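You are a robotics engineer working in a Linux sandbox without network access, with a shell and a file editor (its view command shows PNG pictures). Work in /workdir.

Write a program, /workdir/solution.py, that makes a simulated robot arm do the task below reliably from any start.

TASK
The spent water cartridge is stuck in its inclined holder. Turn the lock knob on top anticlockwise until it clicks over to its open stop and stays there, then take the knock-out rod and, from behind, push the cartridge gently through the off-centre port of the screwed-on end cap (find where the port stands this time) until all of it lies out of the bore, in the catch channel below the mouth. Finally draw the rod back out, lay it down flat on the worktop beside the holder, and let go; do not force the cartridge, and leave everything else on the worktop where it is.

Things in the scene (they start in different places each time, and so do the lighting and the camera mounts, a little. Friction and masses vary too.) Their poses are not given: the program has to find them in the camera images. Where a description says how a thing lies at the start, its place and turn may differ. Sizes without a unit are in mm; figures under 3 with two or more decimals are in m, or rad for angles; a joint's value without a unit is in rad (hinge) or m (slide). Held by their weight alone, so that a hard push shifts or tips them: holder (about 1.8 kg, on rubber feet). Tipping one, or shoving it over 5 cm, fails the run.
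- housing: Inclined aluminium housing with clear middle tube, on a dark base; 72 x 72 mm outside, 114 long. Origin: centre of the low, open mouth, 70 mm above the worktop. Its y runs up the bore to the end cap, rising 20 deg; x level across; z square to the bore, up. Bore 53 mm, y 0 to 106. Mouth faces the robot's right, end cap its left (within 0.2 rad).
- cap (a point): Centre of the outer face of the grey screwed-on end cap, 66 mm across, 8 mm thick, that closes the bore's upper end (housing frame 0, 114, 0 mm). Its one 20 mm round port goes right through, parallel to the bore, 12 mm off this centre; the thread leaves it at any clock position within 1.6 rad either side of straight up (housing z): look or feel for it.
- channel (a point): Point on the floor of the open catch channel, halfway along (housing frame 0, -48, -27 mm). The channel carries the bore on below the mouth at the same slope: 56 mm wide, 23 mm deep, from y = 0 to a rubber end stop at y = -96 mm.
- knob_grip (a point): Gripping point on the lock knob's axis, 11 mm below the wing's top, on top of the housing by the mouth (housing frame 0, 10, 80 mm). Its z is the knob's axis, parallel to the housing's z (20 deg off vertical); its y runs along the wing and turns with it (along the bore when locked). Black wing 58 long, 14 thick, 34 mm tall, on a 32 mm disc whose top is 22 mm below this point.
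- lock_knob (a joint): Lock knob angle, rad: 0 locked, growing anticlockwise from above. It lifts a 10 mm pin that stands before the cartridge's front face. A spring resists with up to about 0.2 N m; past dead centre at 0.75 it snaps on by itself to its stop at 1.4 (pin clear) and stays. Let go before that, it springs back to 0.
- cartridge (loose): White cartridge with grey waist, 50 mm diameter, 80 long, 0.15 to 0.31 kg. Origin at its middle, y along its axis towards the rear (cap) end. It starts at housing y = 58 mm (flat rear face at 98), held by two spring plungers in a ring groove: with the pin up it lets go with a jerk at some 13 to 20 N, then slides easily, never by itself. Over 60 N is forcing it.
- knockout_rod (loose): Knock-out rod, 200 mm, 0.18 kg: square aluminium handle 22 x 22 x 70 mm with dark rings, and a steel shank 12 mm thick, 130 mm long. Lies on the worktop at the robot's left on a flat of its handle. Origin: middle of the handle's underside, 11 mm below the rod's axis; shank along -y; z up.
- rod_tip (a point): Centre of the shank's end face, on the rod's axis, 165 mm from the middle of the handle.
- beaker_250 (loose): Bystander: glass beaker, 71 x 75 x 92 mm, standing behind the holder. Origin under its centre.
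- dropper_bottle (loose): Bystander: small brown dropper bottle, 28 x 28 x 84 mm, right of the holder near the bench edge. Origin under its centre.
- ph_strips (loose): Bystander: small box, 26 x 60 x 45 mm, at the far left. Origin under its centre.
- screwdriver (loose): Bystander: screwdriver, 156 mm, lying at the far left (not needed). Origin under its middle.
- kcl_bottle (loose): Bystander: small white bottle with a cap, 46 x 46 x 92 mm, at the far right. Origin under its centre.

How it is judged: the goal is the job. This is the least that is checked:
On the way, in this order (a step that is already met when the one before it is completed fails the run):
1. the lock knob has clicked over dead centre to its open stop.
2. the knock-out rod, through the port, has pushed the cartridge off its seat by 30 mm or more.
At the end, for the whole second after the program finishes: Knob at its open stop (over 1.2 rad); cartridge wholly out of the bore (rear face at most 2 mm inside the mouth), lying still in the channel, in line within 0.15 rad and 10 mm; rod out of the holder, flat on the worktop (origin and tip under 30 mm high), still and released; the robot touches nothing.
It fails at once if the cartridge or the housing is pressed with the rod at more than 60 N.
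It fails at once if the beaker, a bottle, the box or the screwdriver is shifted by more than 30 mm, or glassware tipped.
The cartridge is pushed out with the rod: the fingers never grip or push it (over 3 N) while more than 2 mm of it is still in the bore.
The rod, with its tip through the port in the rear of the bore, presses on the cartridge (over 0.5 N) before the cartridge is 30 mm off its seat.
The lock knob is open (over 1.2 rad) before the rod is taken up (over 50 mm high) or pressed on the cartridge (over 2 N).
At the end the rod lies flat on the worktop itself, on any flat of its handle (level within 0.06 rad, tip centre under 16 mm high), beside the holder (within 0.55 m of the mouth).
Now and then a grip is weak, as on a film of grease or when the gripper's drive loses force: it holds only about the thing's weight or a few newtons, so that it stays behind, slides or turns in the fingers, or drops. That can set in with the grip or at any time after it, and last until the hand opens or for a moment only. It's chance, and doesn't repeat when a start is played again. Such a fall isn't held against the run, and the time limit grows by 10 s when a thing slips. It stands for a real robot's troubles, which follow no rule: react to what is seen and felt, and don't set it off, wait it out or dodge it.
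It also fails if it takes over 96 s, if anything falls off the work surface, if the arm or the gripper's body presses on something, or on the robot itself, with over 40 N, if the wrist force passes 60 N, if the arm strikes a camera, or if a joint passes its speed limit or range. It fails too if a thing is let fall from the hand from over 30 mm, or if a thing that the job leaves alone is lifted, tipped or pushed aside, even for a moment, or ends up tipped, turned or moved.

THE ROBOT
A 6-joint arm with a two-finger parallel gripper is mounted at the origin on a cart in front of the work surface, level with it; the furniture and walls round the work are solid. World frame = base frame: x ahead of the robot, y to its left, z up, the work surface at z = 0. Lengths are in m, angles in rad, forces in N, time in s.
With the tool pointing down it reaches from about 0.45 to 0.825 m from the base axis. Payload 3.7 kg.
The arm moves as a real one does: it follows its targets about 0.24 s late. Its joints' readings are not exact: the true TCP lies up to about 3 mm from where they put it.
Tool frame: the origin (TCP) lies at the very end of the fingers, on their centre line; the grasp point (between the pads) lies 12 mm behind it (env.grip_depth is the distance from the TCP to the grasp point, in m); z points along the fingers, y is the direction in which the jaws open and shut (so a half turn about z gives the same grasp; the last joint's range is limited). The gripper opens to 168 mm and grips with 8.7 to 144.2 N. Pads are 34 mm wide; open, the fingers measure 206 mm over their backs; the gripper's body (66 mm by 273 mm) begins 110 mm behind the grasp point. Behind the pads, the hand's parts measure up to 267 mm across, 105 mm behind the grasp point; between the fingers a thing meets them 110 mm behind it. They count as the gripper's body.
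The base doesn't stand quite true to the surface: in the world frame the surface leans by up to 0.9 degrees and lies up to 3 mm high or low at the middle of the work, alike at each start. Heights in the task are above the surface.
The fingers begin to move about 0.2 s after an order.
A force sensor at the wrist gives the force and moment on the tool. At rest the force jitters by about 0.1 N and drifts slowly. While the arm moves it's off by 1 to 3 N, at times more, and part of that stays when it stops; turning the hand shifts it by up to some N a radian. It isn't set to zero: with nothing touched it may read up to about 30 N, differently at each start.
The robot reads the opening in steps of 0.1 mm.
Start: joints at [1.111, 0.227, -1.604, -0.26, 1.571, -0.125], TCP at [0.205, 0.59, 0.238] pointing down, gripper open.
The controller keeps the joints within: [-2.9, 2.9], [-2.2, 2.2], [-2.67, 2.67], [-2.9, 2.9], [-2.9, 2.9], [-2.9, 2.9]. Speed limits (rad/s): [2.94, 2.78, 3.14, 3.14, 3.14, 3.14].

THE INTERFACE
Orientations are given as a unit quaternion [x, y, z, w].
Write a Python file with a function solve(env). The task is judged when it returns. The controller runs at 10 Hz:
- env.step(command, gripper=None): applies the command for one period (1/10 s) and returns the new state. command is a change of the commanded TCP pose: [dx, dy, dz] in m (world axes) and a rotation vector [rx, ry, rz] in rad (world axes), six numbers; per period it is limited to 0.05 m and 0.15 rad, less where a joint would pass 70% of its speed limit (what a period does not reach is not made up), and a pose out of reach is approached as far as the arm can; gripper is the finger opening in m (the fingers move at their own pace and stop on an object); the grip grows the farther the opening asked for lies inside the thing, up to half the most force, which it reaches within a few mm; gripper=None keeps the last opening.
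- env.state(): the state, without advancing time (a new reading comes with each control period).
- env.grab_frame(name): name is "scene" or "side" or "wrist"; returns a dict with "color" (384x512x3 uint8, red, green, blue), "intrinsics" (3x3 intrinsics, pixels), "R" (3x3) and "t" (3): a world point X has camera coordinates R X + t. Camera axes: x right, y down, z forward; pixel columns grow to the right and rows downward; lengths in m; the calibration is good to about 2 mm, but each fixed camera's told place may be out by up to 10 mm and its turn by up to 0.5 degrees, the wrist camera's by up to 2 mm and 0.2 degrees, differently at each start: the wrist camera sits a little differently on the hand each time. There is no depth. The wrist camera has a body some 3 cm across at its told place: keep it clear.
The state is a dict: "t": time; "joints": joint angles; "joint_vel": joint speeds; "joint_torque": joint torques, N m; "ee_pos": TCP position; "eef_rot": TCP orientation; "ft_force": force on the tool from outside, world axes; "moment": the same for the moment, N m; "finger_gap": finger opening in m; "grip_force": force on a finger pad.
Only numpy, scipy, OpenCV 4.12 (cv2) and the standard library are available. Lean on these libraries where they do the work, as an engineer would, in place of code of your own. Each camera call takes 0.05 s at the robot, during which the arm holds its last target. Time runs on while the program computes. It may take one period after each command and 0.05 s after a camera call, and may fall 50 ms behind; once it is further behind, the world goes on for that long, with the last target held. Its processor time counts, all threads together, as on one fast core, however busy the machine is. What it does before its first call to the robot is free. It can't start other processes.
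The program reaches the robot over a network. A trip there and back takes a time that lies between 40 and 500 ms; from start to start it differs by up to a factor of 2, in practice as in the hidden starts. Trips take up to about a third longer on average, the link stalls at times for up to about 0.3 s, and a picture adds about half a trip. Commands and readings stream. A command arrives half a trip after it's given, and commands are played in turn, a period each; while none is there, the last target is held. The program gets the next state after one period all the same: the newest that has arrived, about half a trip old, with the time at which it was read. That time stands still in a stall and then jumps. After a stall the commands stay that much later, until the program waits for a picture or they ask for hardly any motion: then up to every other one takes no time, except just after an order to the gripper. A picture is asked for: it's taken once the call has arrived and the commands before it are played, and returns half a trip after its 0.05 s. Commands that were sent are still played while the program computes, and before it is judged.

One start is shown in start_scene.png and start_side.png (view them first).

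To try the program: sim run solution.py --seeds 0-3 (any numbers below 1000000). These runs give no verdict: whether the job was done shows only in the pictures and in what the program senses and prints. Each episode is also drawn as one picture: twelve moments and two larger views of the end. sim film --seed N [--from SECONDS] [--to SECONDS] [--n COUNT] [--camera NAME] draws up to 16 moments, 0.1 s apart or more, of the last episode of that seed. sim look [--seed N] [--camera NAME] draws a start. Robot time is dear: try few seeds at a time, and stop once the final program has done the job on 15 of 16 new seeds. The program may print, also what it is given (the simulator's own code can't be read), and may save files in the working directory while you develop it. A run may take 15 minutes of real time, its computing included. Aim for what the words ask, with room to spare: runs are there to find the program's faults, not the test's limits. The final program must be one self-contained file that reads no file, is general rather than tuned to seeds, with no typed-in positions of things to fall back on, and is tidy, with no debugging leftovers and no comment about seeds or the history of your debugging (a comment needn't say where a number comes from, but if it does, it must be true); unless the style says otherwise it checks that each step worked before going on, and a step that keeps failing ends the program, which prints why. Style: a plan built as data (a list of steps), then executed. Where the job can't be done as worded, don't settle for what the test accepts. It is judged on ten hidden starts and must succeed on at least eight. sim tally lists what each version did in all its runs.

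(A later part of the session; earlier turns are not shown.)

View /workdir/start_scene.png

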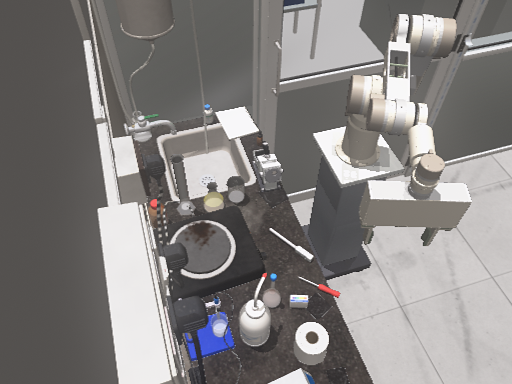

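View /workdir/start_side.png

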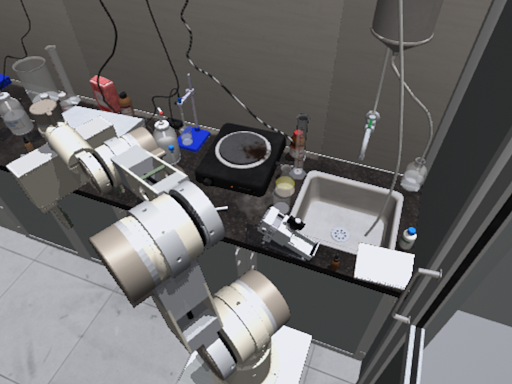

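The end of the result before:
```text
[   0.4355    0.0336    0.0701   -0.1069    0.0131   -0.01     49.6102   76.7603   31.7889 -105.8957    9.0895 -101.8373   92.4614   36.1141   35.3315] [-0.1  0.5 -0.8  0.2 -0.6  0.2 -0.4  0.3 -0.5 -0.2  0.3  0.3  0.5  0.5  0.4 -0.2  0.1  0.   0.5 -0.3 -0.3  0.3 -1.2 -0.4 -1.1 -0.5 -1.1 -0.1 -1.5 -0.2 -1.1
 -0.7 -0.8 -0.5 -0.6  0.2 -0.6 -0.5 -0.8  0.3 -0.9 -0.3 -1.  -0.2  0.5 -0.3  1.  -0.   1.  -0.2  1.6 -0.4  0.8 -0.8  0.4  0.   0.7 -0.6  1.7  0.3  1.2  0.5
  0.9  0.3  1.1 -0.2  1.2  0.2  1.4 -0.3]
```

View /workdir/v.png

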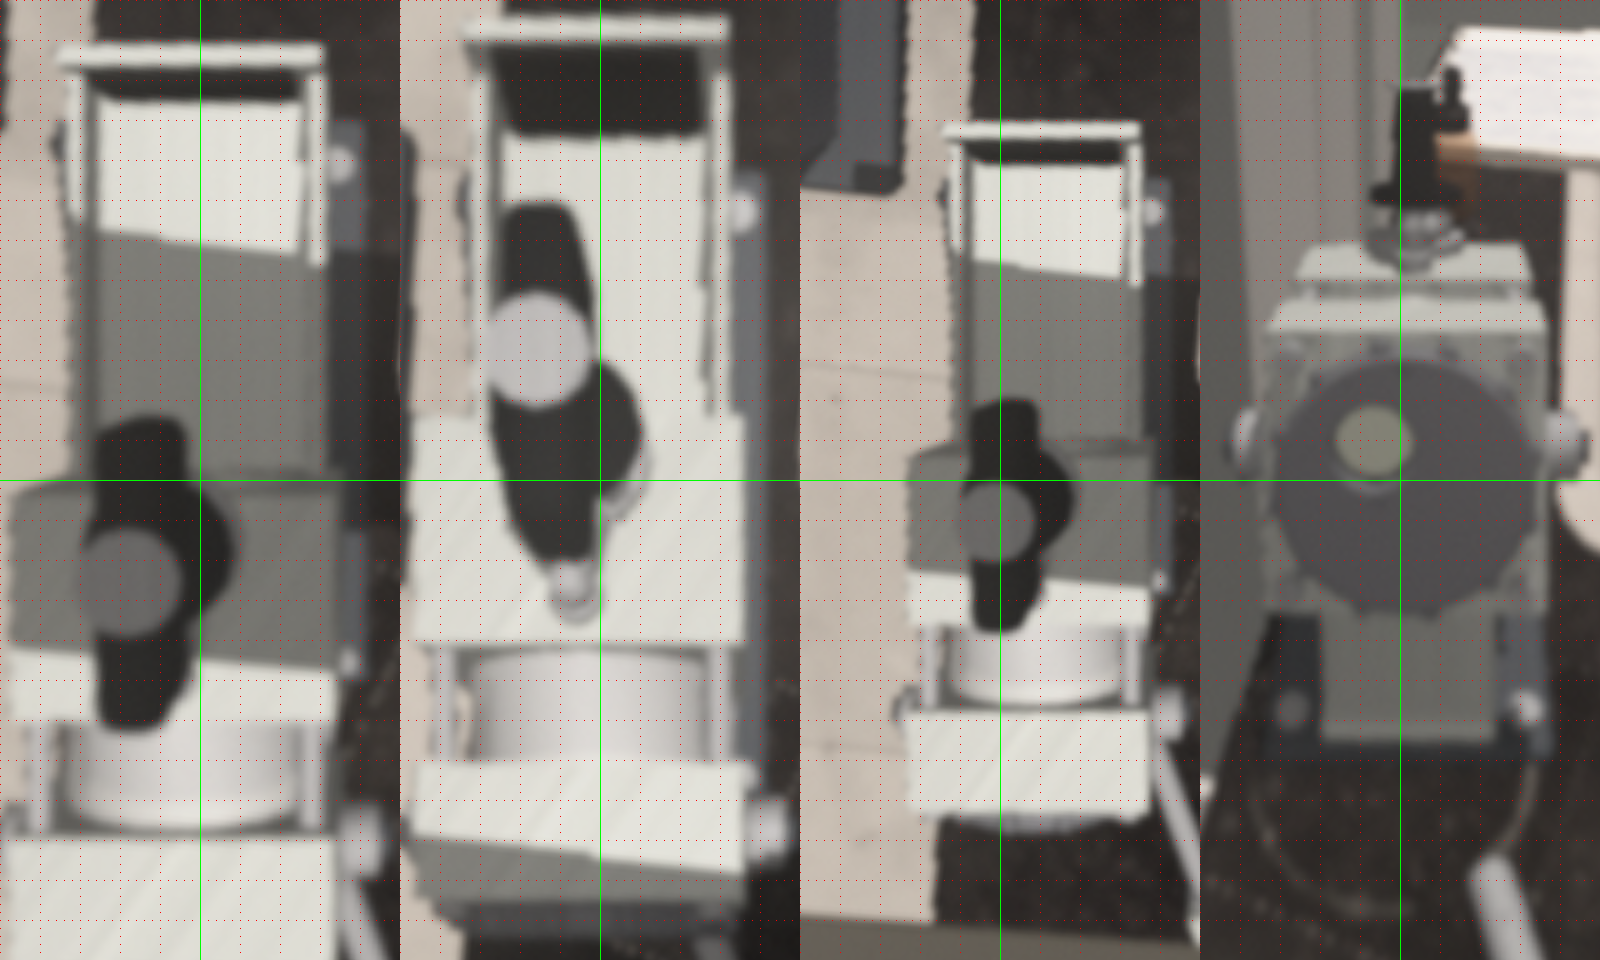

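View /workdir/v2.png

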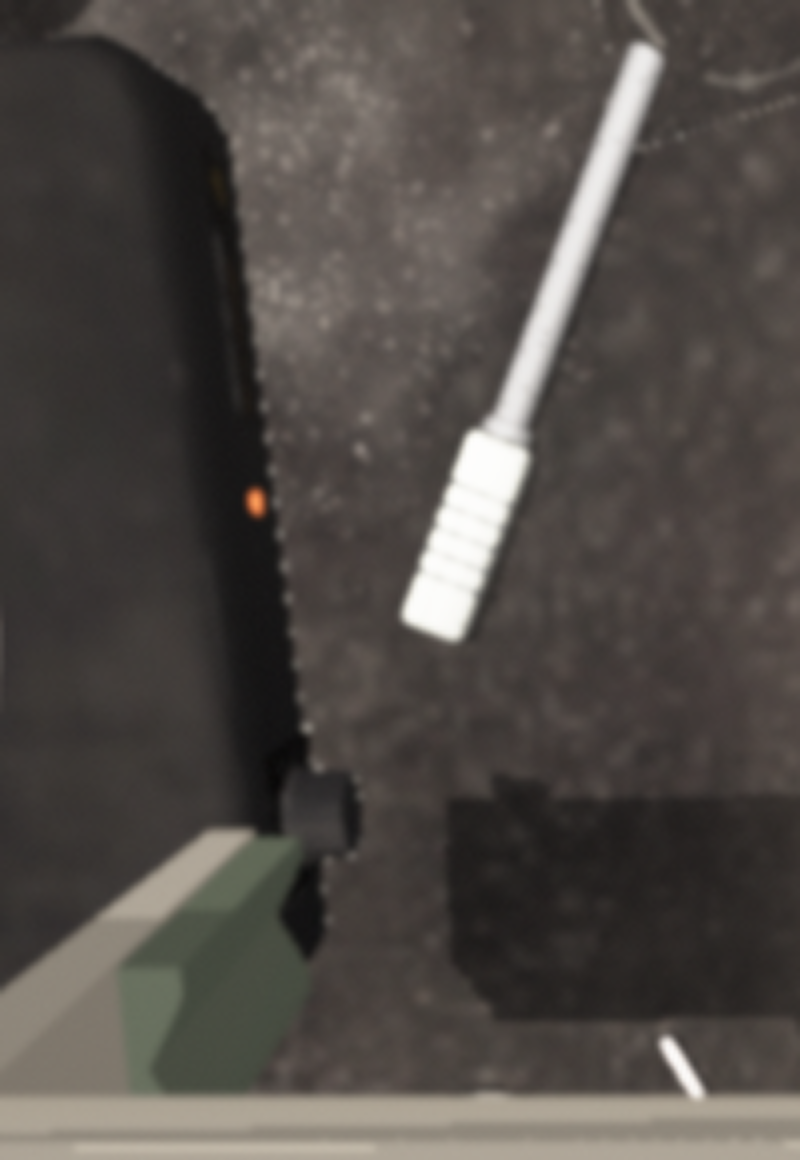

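```bash
cd /workdir; mkdir -p looks; for s in $(seq 0 39); do for c in scene side; do f=$(sim look --seed $s --camera $c | awk '{print $2}'); mv $f looks/${c}_$s.png; done; done; cat > al.py <<'E'
import pickle,glob,cv2,numpy as np
fx,fr,log=pickle.load(open(sorted(glob.glob('d/p1*'))[-1],'rb'))
sift=cv2.SIFT_create(contrastThreshold=.02);out={}
for c,box in (('scene',(130,90,340,380)),('side',(170,110,430,300))):
    ref=fx[c]['color'];m=np.zeros(ref.shape[:2],'u1');m[box[1]:box[3],box[0]:box[2]]=1
    k0,d0=sift.detectAndCompute(ref,m)
    for s in range(40):
        im=cv2.imread(f'looks/{c}_{s}.png')[:,:,::-1].copy();k,d=sift.detectAndCompute(im,None)
        M=[a for a,b in cv2.BFMatcher().knnMatch(d0,d,2) if a.distance<.75*b.distance]
        H,_=cv2.findHomography(np.float32([k[a.trainIdx].pt for a in M]),np.float32([k0[a.queryIdx].pt for a in M]),cv2.RANSAC,1.5)
        out[c,s]=dict(fx[c],color=cv2.warpPerspective(im,H,(512,384),flags=cv2.INTER_CUBIC))
pickle.dump(out,open('d/looks.pkl','wb'))
mx=np.max([out['scene',s]['color'] for s in range(40)],0)
f=fx['scene'];Y,X=np.meshgrid(np.arange(750,-200,-.6),np.arange(750,300,-.6))
P=np.stack([X/1000,Y/1000,0*X+.015],-1);c=(P@f['R'].T+f['t'])@f['intrinsics'].T
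im=cv2.remap(mx,(c[...,:2]/c[...,2:]).astype('f4'),None,cv2.INTER_CUBIC);im[(X%100<.6)|(Y%100<.6)]=(0,255,0)
cv2.imwrite('v.png',im[:,:,::-1])
E
python3 al.py
```

View /workdir/v.png

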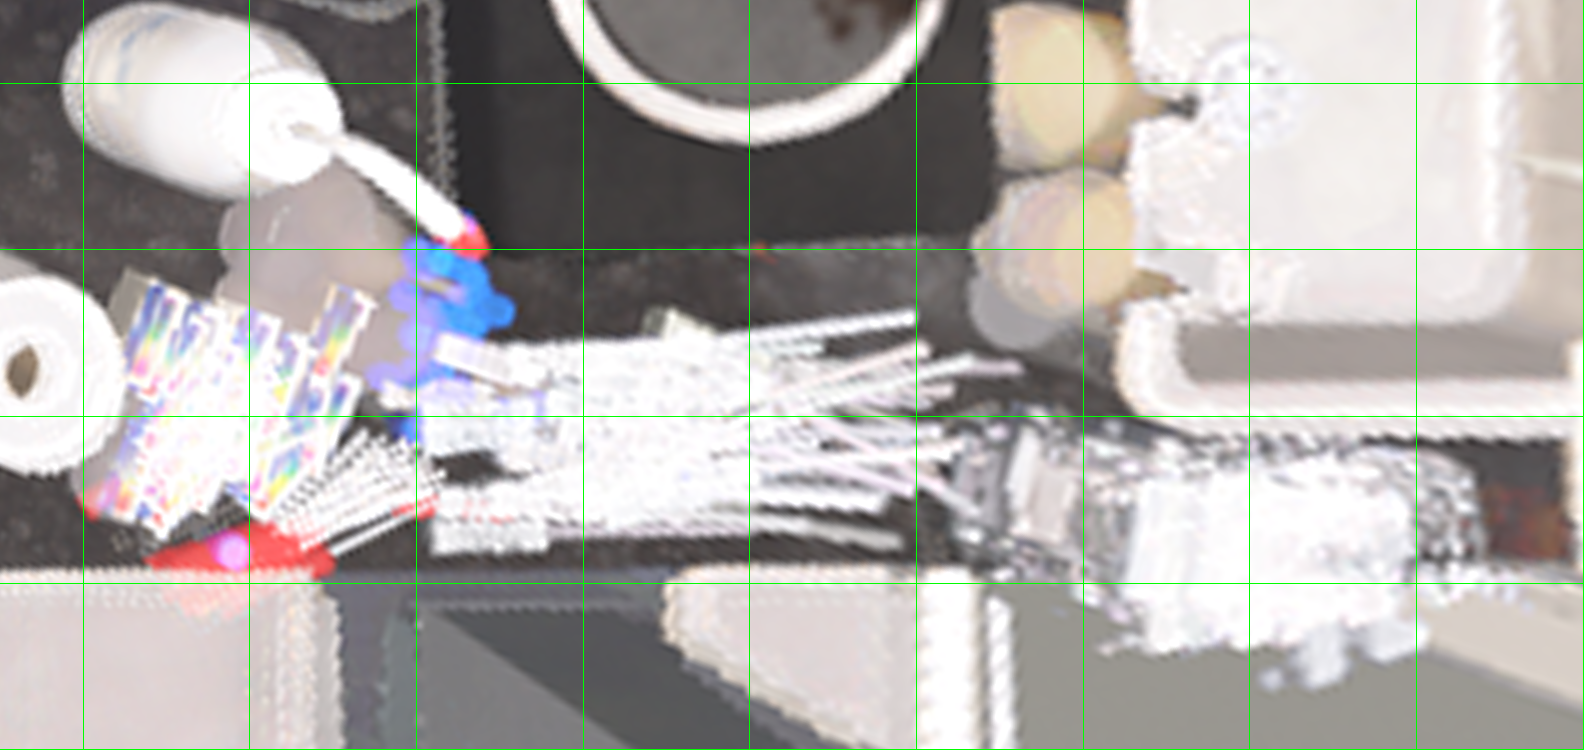

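```bash
cd /workdir; cat > part1.py <<'E'
"""Unlock the holder and push the spent cartridge out with the knock-out rod.

The holder and the rod are found by matching their outlines to the camera
pictures: roughly in the fixed cameras, then closely in the wrist camera.
The job is the list PLAN at the end of the file. Every step checks its result,
and the plan says where to go on when a step fails.

Poses are 4 x 4 matrices; lengths are in m, angles in rad, forces in N.
"""
from collections import Counter, namedtuple
from itertools import combinations, product

import cv2
import numpy as np
from scipy.ndimage import map_coordinates
from scipy.optimize import least_squares
from scipy.spatial.transform import Rotation

MM = 1e-3
X, Y, Z = np.eye(3)

# Holder, in the housing frame.
SLOPE = np.radians(20)
MOUTH_HEIGHT = 70 * MM
CAP_Y = 114 * MM
CAP_THICKNESS = 8 * MM
PORT_RADIUS = 10 * MM
PORT_OFFSET = 12 * MM
SEAT_Y = 98 * MM                      # rear face of the seated cartridge
KNOB = np.array([0, 10, 80]) * MM
KNOB_STOP = 1.4
WING_THICKNESS = 14 * MM

# Rod, in a frame on its axis at the middle of the handle, shank along -y.
HANDLE = np.array([11, 35, 11]) * MM  # half sizes
SHANK_RADIUS = 6 * MM
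TIP = np.array([0, -165, 0]) * MM


class StepFailed(Exception):
    """A step did not have the result it should have."""


# ---------------------------------------------------------------- geometry

def pose(position=(0, 0, 0), rotvec=(0, 0, 0)):
    matrix = np.eye(4)
    matrix[:3, :3] = Rotation.from_rotvec(rotvec).as_matrix()
    matrix[:3, 3] = position
    return matrix


inverse = np.linalg.inv


def apply(frame, points):
    return points @ frame[:3, :3].T + frame[:3, 3]


def unit(vectors):
    return vectors / (np.linalg.norm(vectors, axis=-1, keepdims=True) + 1e-12)


def turn_between(start, end):
    """Rotation vector, in world axes, from one pose to another."""
    return Rotation.from_matrix(end[:3, :3] @ start[:3, :3].T).as_rotvec()


def heading(frame):
    """Turn of a frame's y axis about the vertical."""
    return np.arctan2(-frame[0, 1], frame[1, 1])


def span(middle, reach, step):
    count = round(reach / step)
    return middle + step * np.arange(-count, count + 1)


def grid(xs, ys, zs):
    return np.stack(np.meshgrid(xs, ys, zs), -1).reshape(-1, 3)


# ---------------------------------------------------------------- outlines
# An outline is what an eye at a given place sees of a thing's edges. Each row
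# holds a point, the edge's direction, the direction to its dark side, and
# 1 if that side is known to be the darker one, else 0.

def line(start, end, dark, known=1, spacing=5 * MM):
    start, end = np.asarray(start, float), np.asarray(end, float)
    count = max(2, round(np.linalg.norm(end - start) / spacing))
    points = start + (np.arange(count)[:, None] + 0.5) / count * (end - start)
    return np.c_[points, np.tile(np.r_[unit(end - start), dark, known], (count, 1))]


def arc(centre, first, second, radius, angles, outward=1):
    cos, sin = np.cos(angles)[:, None], np.sin(angles)[:, None]
    radial = cos * first + sin * second
    return np.c_[centre + radius * radial, cos * second - sin * first,
                 outward * radial, np.ones(len(angles))]


def hidden(points, eye, low, high):
    """Which points a box hides from the eye."""
    rays = eye - points + 1e-9
    a, b = (low - points) / rays, (high - points) / rays
    enter, leave = np.minimum(a, b).max(1), np.maximum(a, b).min(1)
    return (enter < leave) & (leave > 0)


def holder_edges():
    lines = []
    for front, back in ((0, 50), (76, 106)):                 # tops of the two blocks
        lines += [((-35, front, 36), (35, front, 36), -Y, 1),
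                  ((-35, back, 36), (35, back, 36), Y, 1),
                  ((36, front, 36), (36, back, 36), X, 1),
                  ((-36, front, 36), (-36, back, 36), -X, 0)]
    lines += [((-31, -106, 9), (31, -106, 9), -Y, 1),        # end plate
              ((-26, -102, 9), (26, -102, 9), Y, 1),
              ((-22, -96, -27), (22, -96, -27), -Y, 1),      # foot of the rubber stop
              ((32, -94, -4), (32, -4, -4), X, 1),           # channel walls
              ((-28, -94, -4), (-28, -4, -4), X, 1)]
    round_about = np.linspace(0, 2 * np.pi, 24, endpoint=False)
    return np.vstack(
        [line(np.multiply(a, MM), np.multiply(b, MM), dark, known) for a, b, dark, known in lines]
        + [arc(KNOB + 12 * MM * Z, X, Y, 9.5 * MM, round_about[::2])])   # button on the knob


HOLDER_EDGES = holder_edges()
CAP_RIM = arc(CAP_Y * Y, X, Z, 33 * MM, np.linspace(0, 2 * np.pi, 36, endpoint=False), -1)
HOLDER_SOLIDS = MM * np.array([[(-35, 1, -35), (35, 105, 35)],
                               [(-17, -20, 37), (17, 40, 90)]])


def holder_outline(eye):
    edges = HOLDER_EDGES
    if unit(eye - CAP_Y * Y)[1] > 0.5:
        edges = np.vstack([edges[edges[:, 2] < KNOB[2]], CAP_RIM])
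    for low, high in HOLDER_SOLIDS:
        edges = edges[~hidden(edges[:, :3], eye, low, high)]
    return edges


def rod_outline(eye):
    near = unit(eye * (X + Z))
    side = np.cross(Y, near)
    edges = [line(TIP + 2 * MM * Y + s * SHANK_RADIUS, -44 * MM * Y + s * SHANK_RADIUS, s,
                  spacing=8 * MM) for s in (side, -side)]
    end = arc(TIP, near * np.sign(eye[1] - TIP[1]), side, SHANK_RADIUS, np.linspace(-0.5, 0.5, 5))
    end[:, 6:9] = -Y
    edges.append(end)
    faces = [(axis, sign) for axis, sign in product(range(3), (-1, 1))]
    for (i, si), (j, sj) in combinations(faces, 2):
        if i == j or (1, -1) in ((i, si), (j, sj)):
            continue
        if (si * eye[i] > HANDLE[i]) != (sj * eye[j] > HANDLE[j]):
            out = si * np.eye(3)[i] + sj * np.eye(3)[j]
            along = np.eye(3)[3 - i - j] * (HANDLE - 3 * MM)
            edges.append(line(out * HANDLE - along, out * HANDLE + along, out,
                              spacing=np.linalg.norm(along) / 4))
    return np.vstack(edges)


# ------------------------------------------------------------------ vision

class View:
    """One camera picture with its calibration."""

    def __init__(self, frame, rows=None):
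        self.colour = frame["color"][:rows].astype(np.float32)
        self.grey = cv2.cvtColor(self.colour, cv2.COLOR_RGB2GRAY)
        self.matrix = frame["intrinsics"] @ np.c_[frame["R"], frame["t"]]
        self.eye = -frame["R"].T @ frame["t"]

    def project(self, points):
        rays = apply(self.matrix, points)
        return rays[..., :2] / rays[..., 2:]

    def colours(self, points):
        pixels = self.project(points).astype(np.float32)
        return cv2.remap(self.colour, pixels[None], None, cv2.INTER_LINEAR)[0]

    def edges(self, outline, frame):
        """An outline's points, their pixel normals to the dark side, and if that is known."""
        rows = outline(apply(inverse(frame), self.eye))
        points = rows[:, :3]
        pixels = self.project(apply(frame, points))
        along = unit(self.project(apply(frame, points + MM * rows[:, 3:6])) - pixels)
        dark = self.project(apply(frame, points + MM * rows[:, 6:9])) - pixels
        normals = along[:, ::-1] * (1, -1)
        normals *= np.sign((normals * dark).sum(1, keepdims=True))
        return points, normals, rows[:, 9] > 0

    def darkening(self, blur):
        """Per pixel, the direction in which it gets darker; near unit length at a clear edge."""
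        smooth = cv2.GaussianBlur(self.grey, (0, 0), blur)
        slope = -blur * np.dstack(np.gradient(smooth)[::-1])
        scale = np.linalg.norm(slope, axis=2) + 3 + 0.04 * smooth
        return (slope / scale[..., None]).astype(np.float32)

    def match(self, outline, frame, reach):
        """Outline points, their normals, and the picture's edges within reach pixels of them."""
        points, normals, known = self.edges(outline, frame)
        pixels = self.project(apply(frame, points))
        offsets = span(0, reach + 1, 0.5)
        across = pixels[:, None] + offsets[:, None] * normals[:, None]
        grey = map_coordinates(self.grey, across.T[::-1], order=1, mode="nearest").T
        fall = (grey[:, :-2] - grey[:, 2:])
        fall = np.where(known[:, None], fall, np.abs(fall))
        before, here, after = fall[:, :-2], fall[:, 1:-1], fall[:, 2:]
        offsets = offsets[2:-2]
        peaks = (here >= before) & (here > after) & (here > 3)
        best = np.argmax(peaks * here * np.exp(-(offsets / reach) ** 2), axis=1)
        pick = np.arange(len(best)), best
        bend = np.minimum(before[pick] - 2 * here[pick] + after[pick], -1e-6)
        found = pixels + (offsets[best] + 0.25 * (before[pick] - after[pick]) / bend)[:, None] * normals
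        inside = np.all((found > 2) & (found < np.subtract(self.grey.shape[::-1], 3)), axis=1)
        good = peaks[pick] & inside
        return points[good], normals[good], found[good], good.mean()


def search(view, outline, turns, places, step):
    """The pose, of all turns at all places, whose outline suits the picture best; and how well."""
    middle = places.mean(0)
    across = unit(np.cross(middle - view.eye, Y))
    step_pixels = np.linalg.norm(view.project(middle + step * across) - view.project(middle))
    darkening = view.darkening(max(0.7, 0.6 * step_pixels))
    origins = apply(view.matrix, places).astype(np.float32)
    best, best_score = None, -np.inf
    for turn in turns:
        points, normals, known = view.edges(outline, pose(middle) @ turn)
        rays = (apply(turn, points[known]) @ view.matrix[:, :3].T).astype(np.float32)
        u, v, w = (origins[:, k, None] + rays[:, k] for k in range(3))
        seen = cv2.remap(darkening, u / w, v / w, cv2.INTER_NEAREST)
        scores = seen.reshape(len(places), -1) @ normals[known].ravel().astype(np.float32) / len(rays)
        if scores.max() > best_score:
            best, best_score = pose(places[scores.argmax()]) @ turn, scores.max()
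    return best, best_score


def refine(views, outline, guess, doubt, reaches=(4, 3, 2, 2)):
    """Fit an outline to the pictures; returns the pose and the share of edge points found.

    doubt is how far the guess may be out, along and about its own axes.
    """
    def moved(change):
        return guess @ pose(*np.split(change * doubt, 2))

    def misfit(change, matches):
        frame = moved(change)
        return np.concatenate(
            [((view.project(apply(frame, points)) - found) * normals).sum(1)
             for view, (points, normals, found, _) in zip(views, matches)] + [0.5 * change])

    change = np.zeros(6)
    for reach in reaches:
        matches = [view.match(outline, moved(change), reach) for view in views]
        change = least_squares(misfit, change, args=(matches,), loss="soft_l1", f_scale=0.5,
                               max_nfev=8).x
    return moved(change), min(share for *_, share in matches)


def holder_turns(headings):
    return [pose(rotvec=angle * Z) @ pose(rotvec=SLOPE * X) for angle in headings]


def rod_turns(headings):
    """Rod poses with the middle of the rod's length at the origin."""
    return [pose(rotvec=angle * Z) @ pose(-(TIP + HANDLE * Y) / 2) for angle in headings]


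def port_centre(clock):
    return np.array([PORT_OFFSET * np.sin(clock), CAP_Y, PORT_OFFSET * np.cos(clock)])


def port_clock(view, holder):
    """The port's clock angle, from where the cartridge shows through the cap; and how clearly."""
    axis = span(0, 27 * MM, 0.75 * MM)
    face = grid(axis, CAP_Y, axis)
    face = face[np.hypot(face[:, 0], face[:, 2]) < 27 * MM]
    colours = view.colours(apply(holder, face))
    contrast = np.linalg.norm(colours - np.median(colours, axis=0), axis=1)
    contrast = np.minimum(contrast, np.percentile(contrast, 93))
    rays = face - apply(inverse(holder), view.eye)
    back = face - CAP_THICKNESS * (rays / rays[:, 1:2] - Y)
    clocks = span(0, 1.7, 0.02)
    scores = []
    for clock in clocks:
        centre = port_centre(clock)
        radius = np.maximum(np.linalg.norm(face - centre, axis=1), np.linalg.norm(back - centre, axis=1))
        through = np.clip((PORT_RADIUS - radius) / (2 * MM) + 0.5, 0, 1)
        scores.append(np.corrcoef(through, contrast)[0, 1])
    return clocks[np.argmax(scores)], max(scores)


def knob_angle(view, holder):
    """The angle at which both ends of the wing's top fall on black."""
    ends = np.r_[span(-22, 5, 1), span(22, 5, 1)]
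    top = grid(span(0, 5, 1), ends, 10) * MM
    angles = span(KNOB_STOP / 2, 1.0, 0.02)
    light = [np.log(view.colours(apply(holder @ pose(KNOB, angle * Z), top)) + 10).mean()
             for angle in angles]
    return angles[np.argmin(light)]

E
cat > t1.py <<'E'
from part1 import *
import pickle,glob,time
np.set_printoptions(precision=4,suppress=True,linewidth=160)
def draw(v,o,T,k=4,sz=(60,60)):
    p,n,_=v.edges(o,T);uv=v.project(apply(T,p));c=(uv.max(0)+uv.min(0))/2
    o0=c-np.array(sz)/2;im=cv2.warpAffine(v.colour,np.array([[k,0,-k*o0[0]],[0,k,-k*o0[1]]]),(sz[0]*k,sz[1]*k),flags=cv2.INTER_CUBIC).clip(0,255).astype('u1')
    for q in (uv-o0)*k: cv2.circle(im,tuple(q.round().astype(int)),1,(255,0,0),-1)
    return im[:,:,::-1]
if __name__=='__main__':
  L=pickle.load(open('d/looks.pkl','rb'));A=[];B=[]
  for s in range(40):
    t=time.process_time()
    v=View(L['side',s]);T,sc=search(v,holder_outline,holder_turns(span(0,.2,.1)),grid(span(.57,.22,.005),span(0,.4,.005),.07),.005);A.append(draw(v,holder_outline,T,2,(90,80)))
    t1=time.process_time()
    w=View(L['scene',s]);R,s2=search(w,rod_outline,rod_turns(span(0,.8,.08)),grid(span(.57,.22,.005),span(.35,.3,.005),.011),.005);B.append(draw(w,rod_outline,R,2,(90,80)))
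    print(s,T[:3,3],round(heading(T),2),round(sc,2),R[:3,3],round(heading(R),2),round(s2,2),round(t1-t,2),round(time.process_time()-t1,2))
  A+=B;cv2.imwrite('v.png',np.vstack([np.hstack(A[i:i+10]) for i in range(0,80,10)]))
  fx,fr,log=pickle.load(open(sorted(glob.glob('d/p1*'))[-1],'rb'))
  V=[View(f,270) for f,s in fr]
  T,sc=search(V[5],holder_outline,holder_turns(span(0,.24,.03)),grid(span(.45,.04,.002),span(.02,.04,.002),.07),.002);print(T[:3,3],heading(T),sc)
  D=np.array([.005,.005,.005,.01,.01,.03])
  for ids in ([5],[2],[4],[2,5],[1,5],[2,4,5],range(1,9)):
    t=time.process_time();F,sh=refine([V[i] for i in ids],holder_outline,T,D);print(ids,F[:3,3],Rotation.from_matrix(F[:3,:3]).as_euler('ZXY'),apply(F,KNOB),apply(F,CAP_Y*Y),sh,port_clock(V[2],F),knob_angle(V[5],F),time.process_time()-t)
  cv2.imwrite('v2.png',np.hstack([draw(V[i],holder_outline,F,5,(100,210)) for i in (1,2,4,5)]))
E
python3 t1.py
```

View /workdir/v.png

View /workdir/v2.png

```text
0 [ 0.435 -0.02   0.07 ] -0.0 0.48 [0.4652 0.3798 0.011 ] -0.08 0.78 0.5 0.98
1 [ 0.665 -0.02   0.07 ] 0.1 0.32 [0.5403 0.3199 0.011 ] -0.4 0.78 0.68 1.0
2 [0.44 0.02 0.07] -0.1 0.36 [0.4647 0.3549 0.011 ] 0.4 0.82 0.51 0.88
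3 [ 0.435 -0.005  0.07 ] 0.1 0.46 [0.43  0.455 0.011] -0.0 0.77 0.51 0.85
4 [ 0.435 -0.02   0.07 ] 0.1 0.41 [0.5202 0.3698 0.011 ] -0.08 0.79 0.43 1.22
5 [0.435 0.02  0.07 ] 0.1 0.37 [0.53   0.3177 0.011 ] -0.48 0.75 0.53 0.67
6 [0.44  0.045 0.07 ] -0.0 0.46 [0.4955 0.3531 0.011 ] -0.24 0.8 0.62 0.85
7 [0.435 0.04  0.07 ] -0.1 0.52 [0.53  0.37  0.011] -0.0 0.76 0.49 1.1
8 [0.435 0.025 0.07 ] -0.2 0.49 [0.4648 0.3298 0.011 ] 0.08 0.78 0.54 0.88
9 [0.44  0.025 0.07 ] -0.0 0.38 [0.5354 0.4567 0.011 ] -0.32 0.75 0.48 0.84
10 [ 0.435 -0.005  0.07 ] 0.1 0.38 [0.4752 0.4148 0.011 ] -0.08 0.78 0.47 1.04
11 [0.435 0.02  0.07 ] -0.2 0.34 [0.4905 0.4381 0.011 ] -0.24 0.74 0.49 0.72
12 [0.445 0.06  0.07 ] -0.1 0.54 [0.5298 0.4148 0.011 ] 0.08 0.75 0.46 0.86
13 [ 0.435 -0.015  0.07 ] -0.0 0.41 [0.5098 0.3898 0.011 ] 0.08 0.79 0.51 0.81
14 [0.435 0.04  0.07 ] 0.1 0.33 [0.5202 0.3548 0.011 ] -0.08 0.78 0.45 0.84
15 [0.43 0.   0.07] -0.0 0.46 [0.4648 0.3398 0.011 ] 0.08 0.82 0.49 0.86
16 [0.445 0.045 0.07 ] -0.1 0.4 [0.5048 0.3698 0.011 ] 0.08 0.82 0.49 0.71
17 [ 0.665 -0.02   0.07 ] 0.1 0.32 [0.5253 0.3349 0.011 ] -0.4 0.75 0.43 0.74
18 [0.435 0.005 0.07 ] -0.1 0.39 [0.5152 0.4898 0.011 ] -0.08 0.75 0.42 0.74
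19 [0.435 0.    0.07 ] -0.0 0.43 [0.45  0.455 0.011] -0.0 0.8 0.9 1.04
20 [0.445 0.06  0.07 ] -0.1 0.42 [0.4697 0.3749 0.011 ] 0.4 0.79 0.61 1.02
21 [ 0.665 -0.02   0.07 ] 0.1 0.34 [0.4798 0.3648 0.011 ] 0.08 0.79 0.57 1.13
22 [0.435 0.045 0.07 ] 0.1 0.47 [0.4595 0.4231 0.011 ] 0.24 0.8 0.51 0.91
23 [0.44 0.03 0.07] -0.0 0.35 [0.5002 0.4298 0.011 ] -0.08 0.76 0.4 0.87
24 [0.435 0.01  0.07 ] 0.1 0.37 [0.4602 0.3848 0.011 ] -0.08 0.78 0.53 1.15
25 [ 0.44  -0.025  0.07 ] -0.0 0.38 [0.525 0.295 0.011] -0.0 0.8 0.65 1.36
26 [ 0.43  -0.005  0.07 ] -0.0 0.4 [0.4495 0.3581 0.011 ] 0.24 0.8 0.56 0.91
27 [0.435 0.    0.07 ] -0.0 0.37 [0.5245 0.2951 0.011 ] -0.56 0.8 0.6 0.91
28 [ 0.435 -0.025  0.07 ] -0.1 0.36 [0.4898 0.4648 0.011 ] 0.08 0.79 0.56 0.9
29 [0.435 0.02  0.07 ] -0.0 0.39 [0.49  0.345 0.011] -0.0 0.8 0.37 0.77
30 [0.435 0.055 0.07 ] -0.2 0.4 [0.48  0.42  0.011] -0.0 0.82 0.59 0.88
31 [0.44 0.05 0.07] -0.0 0.44 [0.4896 0.3467 0.011 ] 0.32 0.81 0.71 1.05
32 [0.44  0.025 0.07 ] -0.0 0.48 [0.5346 0.3592 0.011 ] 0.16 0.75 0.68 0.92
33 [0.43 0.03 0.07] 0.1 0.39 [0.4598 0.3998 0.011 ] 0.08 0.81 0.54 1.01
34 [0.425 0.05  0.07 ] 0.1 0.45 [0.515 0.34  0.011] -0.0 0.81 0.41 0.59
35 [0.44 0.03 0.07] -0.0 0.41 [0.4504 0.3692 0.011 ] -0.16 0.81 0.52 0.86
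36 [0.44 0.01 0.07] -0.0 0.41 [0.4452 0.4198 0.011 ] -0.08 0.78 0.48 1.09
37 [ 0.435 -0.01   0.07 ] 0.1 0.41 [0.5   0.465 0.011] -0.0 0.77 0.62 1.07
38 [0.44  0.005 0.07 ] -0.1 0.4 [0.4895 0.3231 0.011 ] 0.24 0.74 0.56 0.81
39 [0.44  0.055 0.07 ] -0.1 0.49 [0.4852 0.3798 0.011 ] -0.08 0.75 0.53 0.78
[0.434 0.034 0.07 ] -0.09000000000000001 0.61146504
[5] [0.4345 0.033  0.0717] [-0.1052  0.3592 -0.0085] [0.4319 0.0144 0.1501] [0.4457 0.1391 0.1117] 0.952054794520548 (np.float64(-0.74), np.float64(0.8082412540839602)) -0.020000000000000018 0.09748447300000151
[2] [0.4373 0.0349 0.0706] [-0.1019  0.3571 -0.007 ] [0.4349 0.0165 0.149 ] [0.4482 0.1412 0.1104] 1.0 (np.float64(-0.7000000000000001), np.float64(0.9701858287055103)) 0.07999999999999996 0.09873803999999353
[4] [0.4357 0.0333 0.0725] [-0.1046  0.3629 -0.0098] [0.4329 0.0144 0.1508] [0.4468 0.1393 0.113 ] 0.9647887323943662 (np.float64(-0.86), np.float64(0.8198261195381312)) 0.019999999999999907 0.09953417999999914
[2, 5] [0.4352 0.0337 0.0702] [-0.1171  0.3519 -0.0131] [0.432  0.0158 0.1487] [0.4477 0.14   0.1095] 0.9383561643835616 (np.float64(-0.66), np.float64(0.9722761704299486)) -1.1102230246251565e-16 0.10699739599999702
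[1, 5] [0.4352 0.0337 0.0703] [-0.117   0.3518 -0.01  ] [0.4323 0.0157 0.1488] [0.4477 0.14   0.1096] 0.9383561643835616 (np.float64(-0.68), np.float64(0.9723262170859939)) 0.019999999999999907 0.10271634100000426
[2, 4, 5] [0.4353 0.0335 0.0702] [-0.1121  0.3516 -0.0129] [0.4323 0.0155 0.1487] [0.4473 0.1398 0.1094] 0.9452054794520548 (np.float64(-0.66), np.float64(0.9709378348055544)) 0.019999999999999907 0.1090079639999999
range(1, 9) [0.435  0.0323 0.0698] [-0.1169  0.346  -0.0079] [0.4324 0.0148 0.1484] [0.4476 0.1388 0.1084] 0.5251798561151079 (np.float64(-0.68), np.float64(0.9717375821285182)) 0.019999999999999907 0.15228631799999448
```

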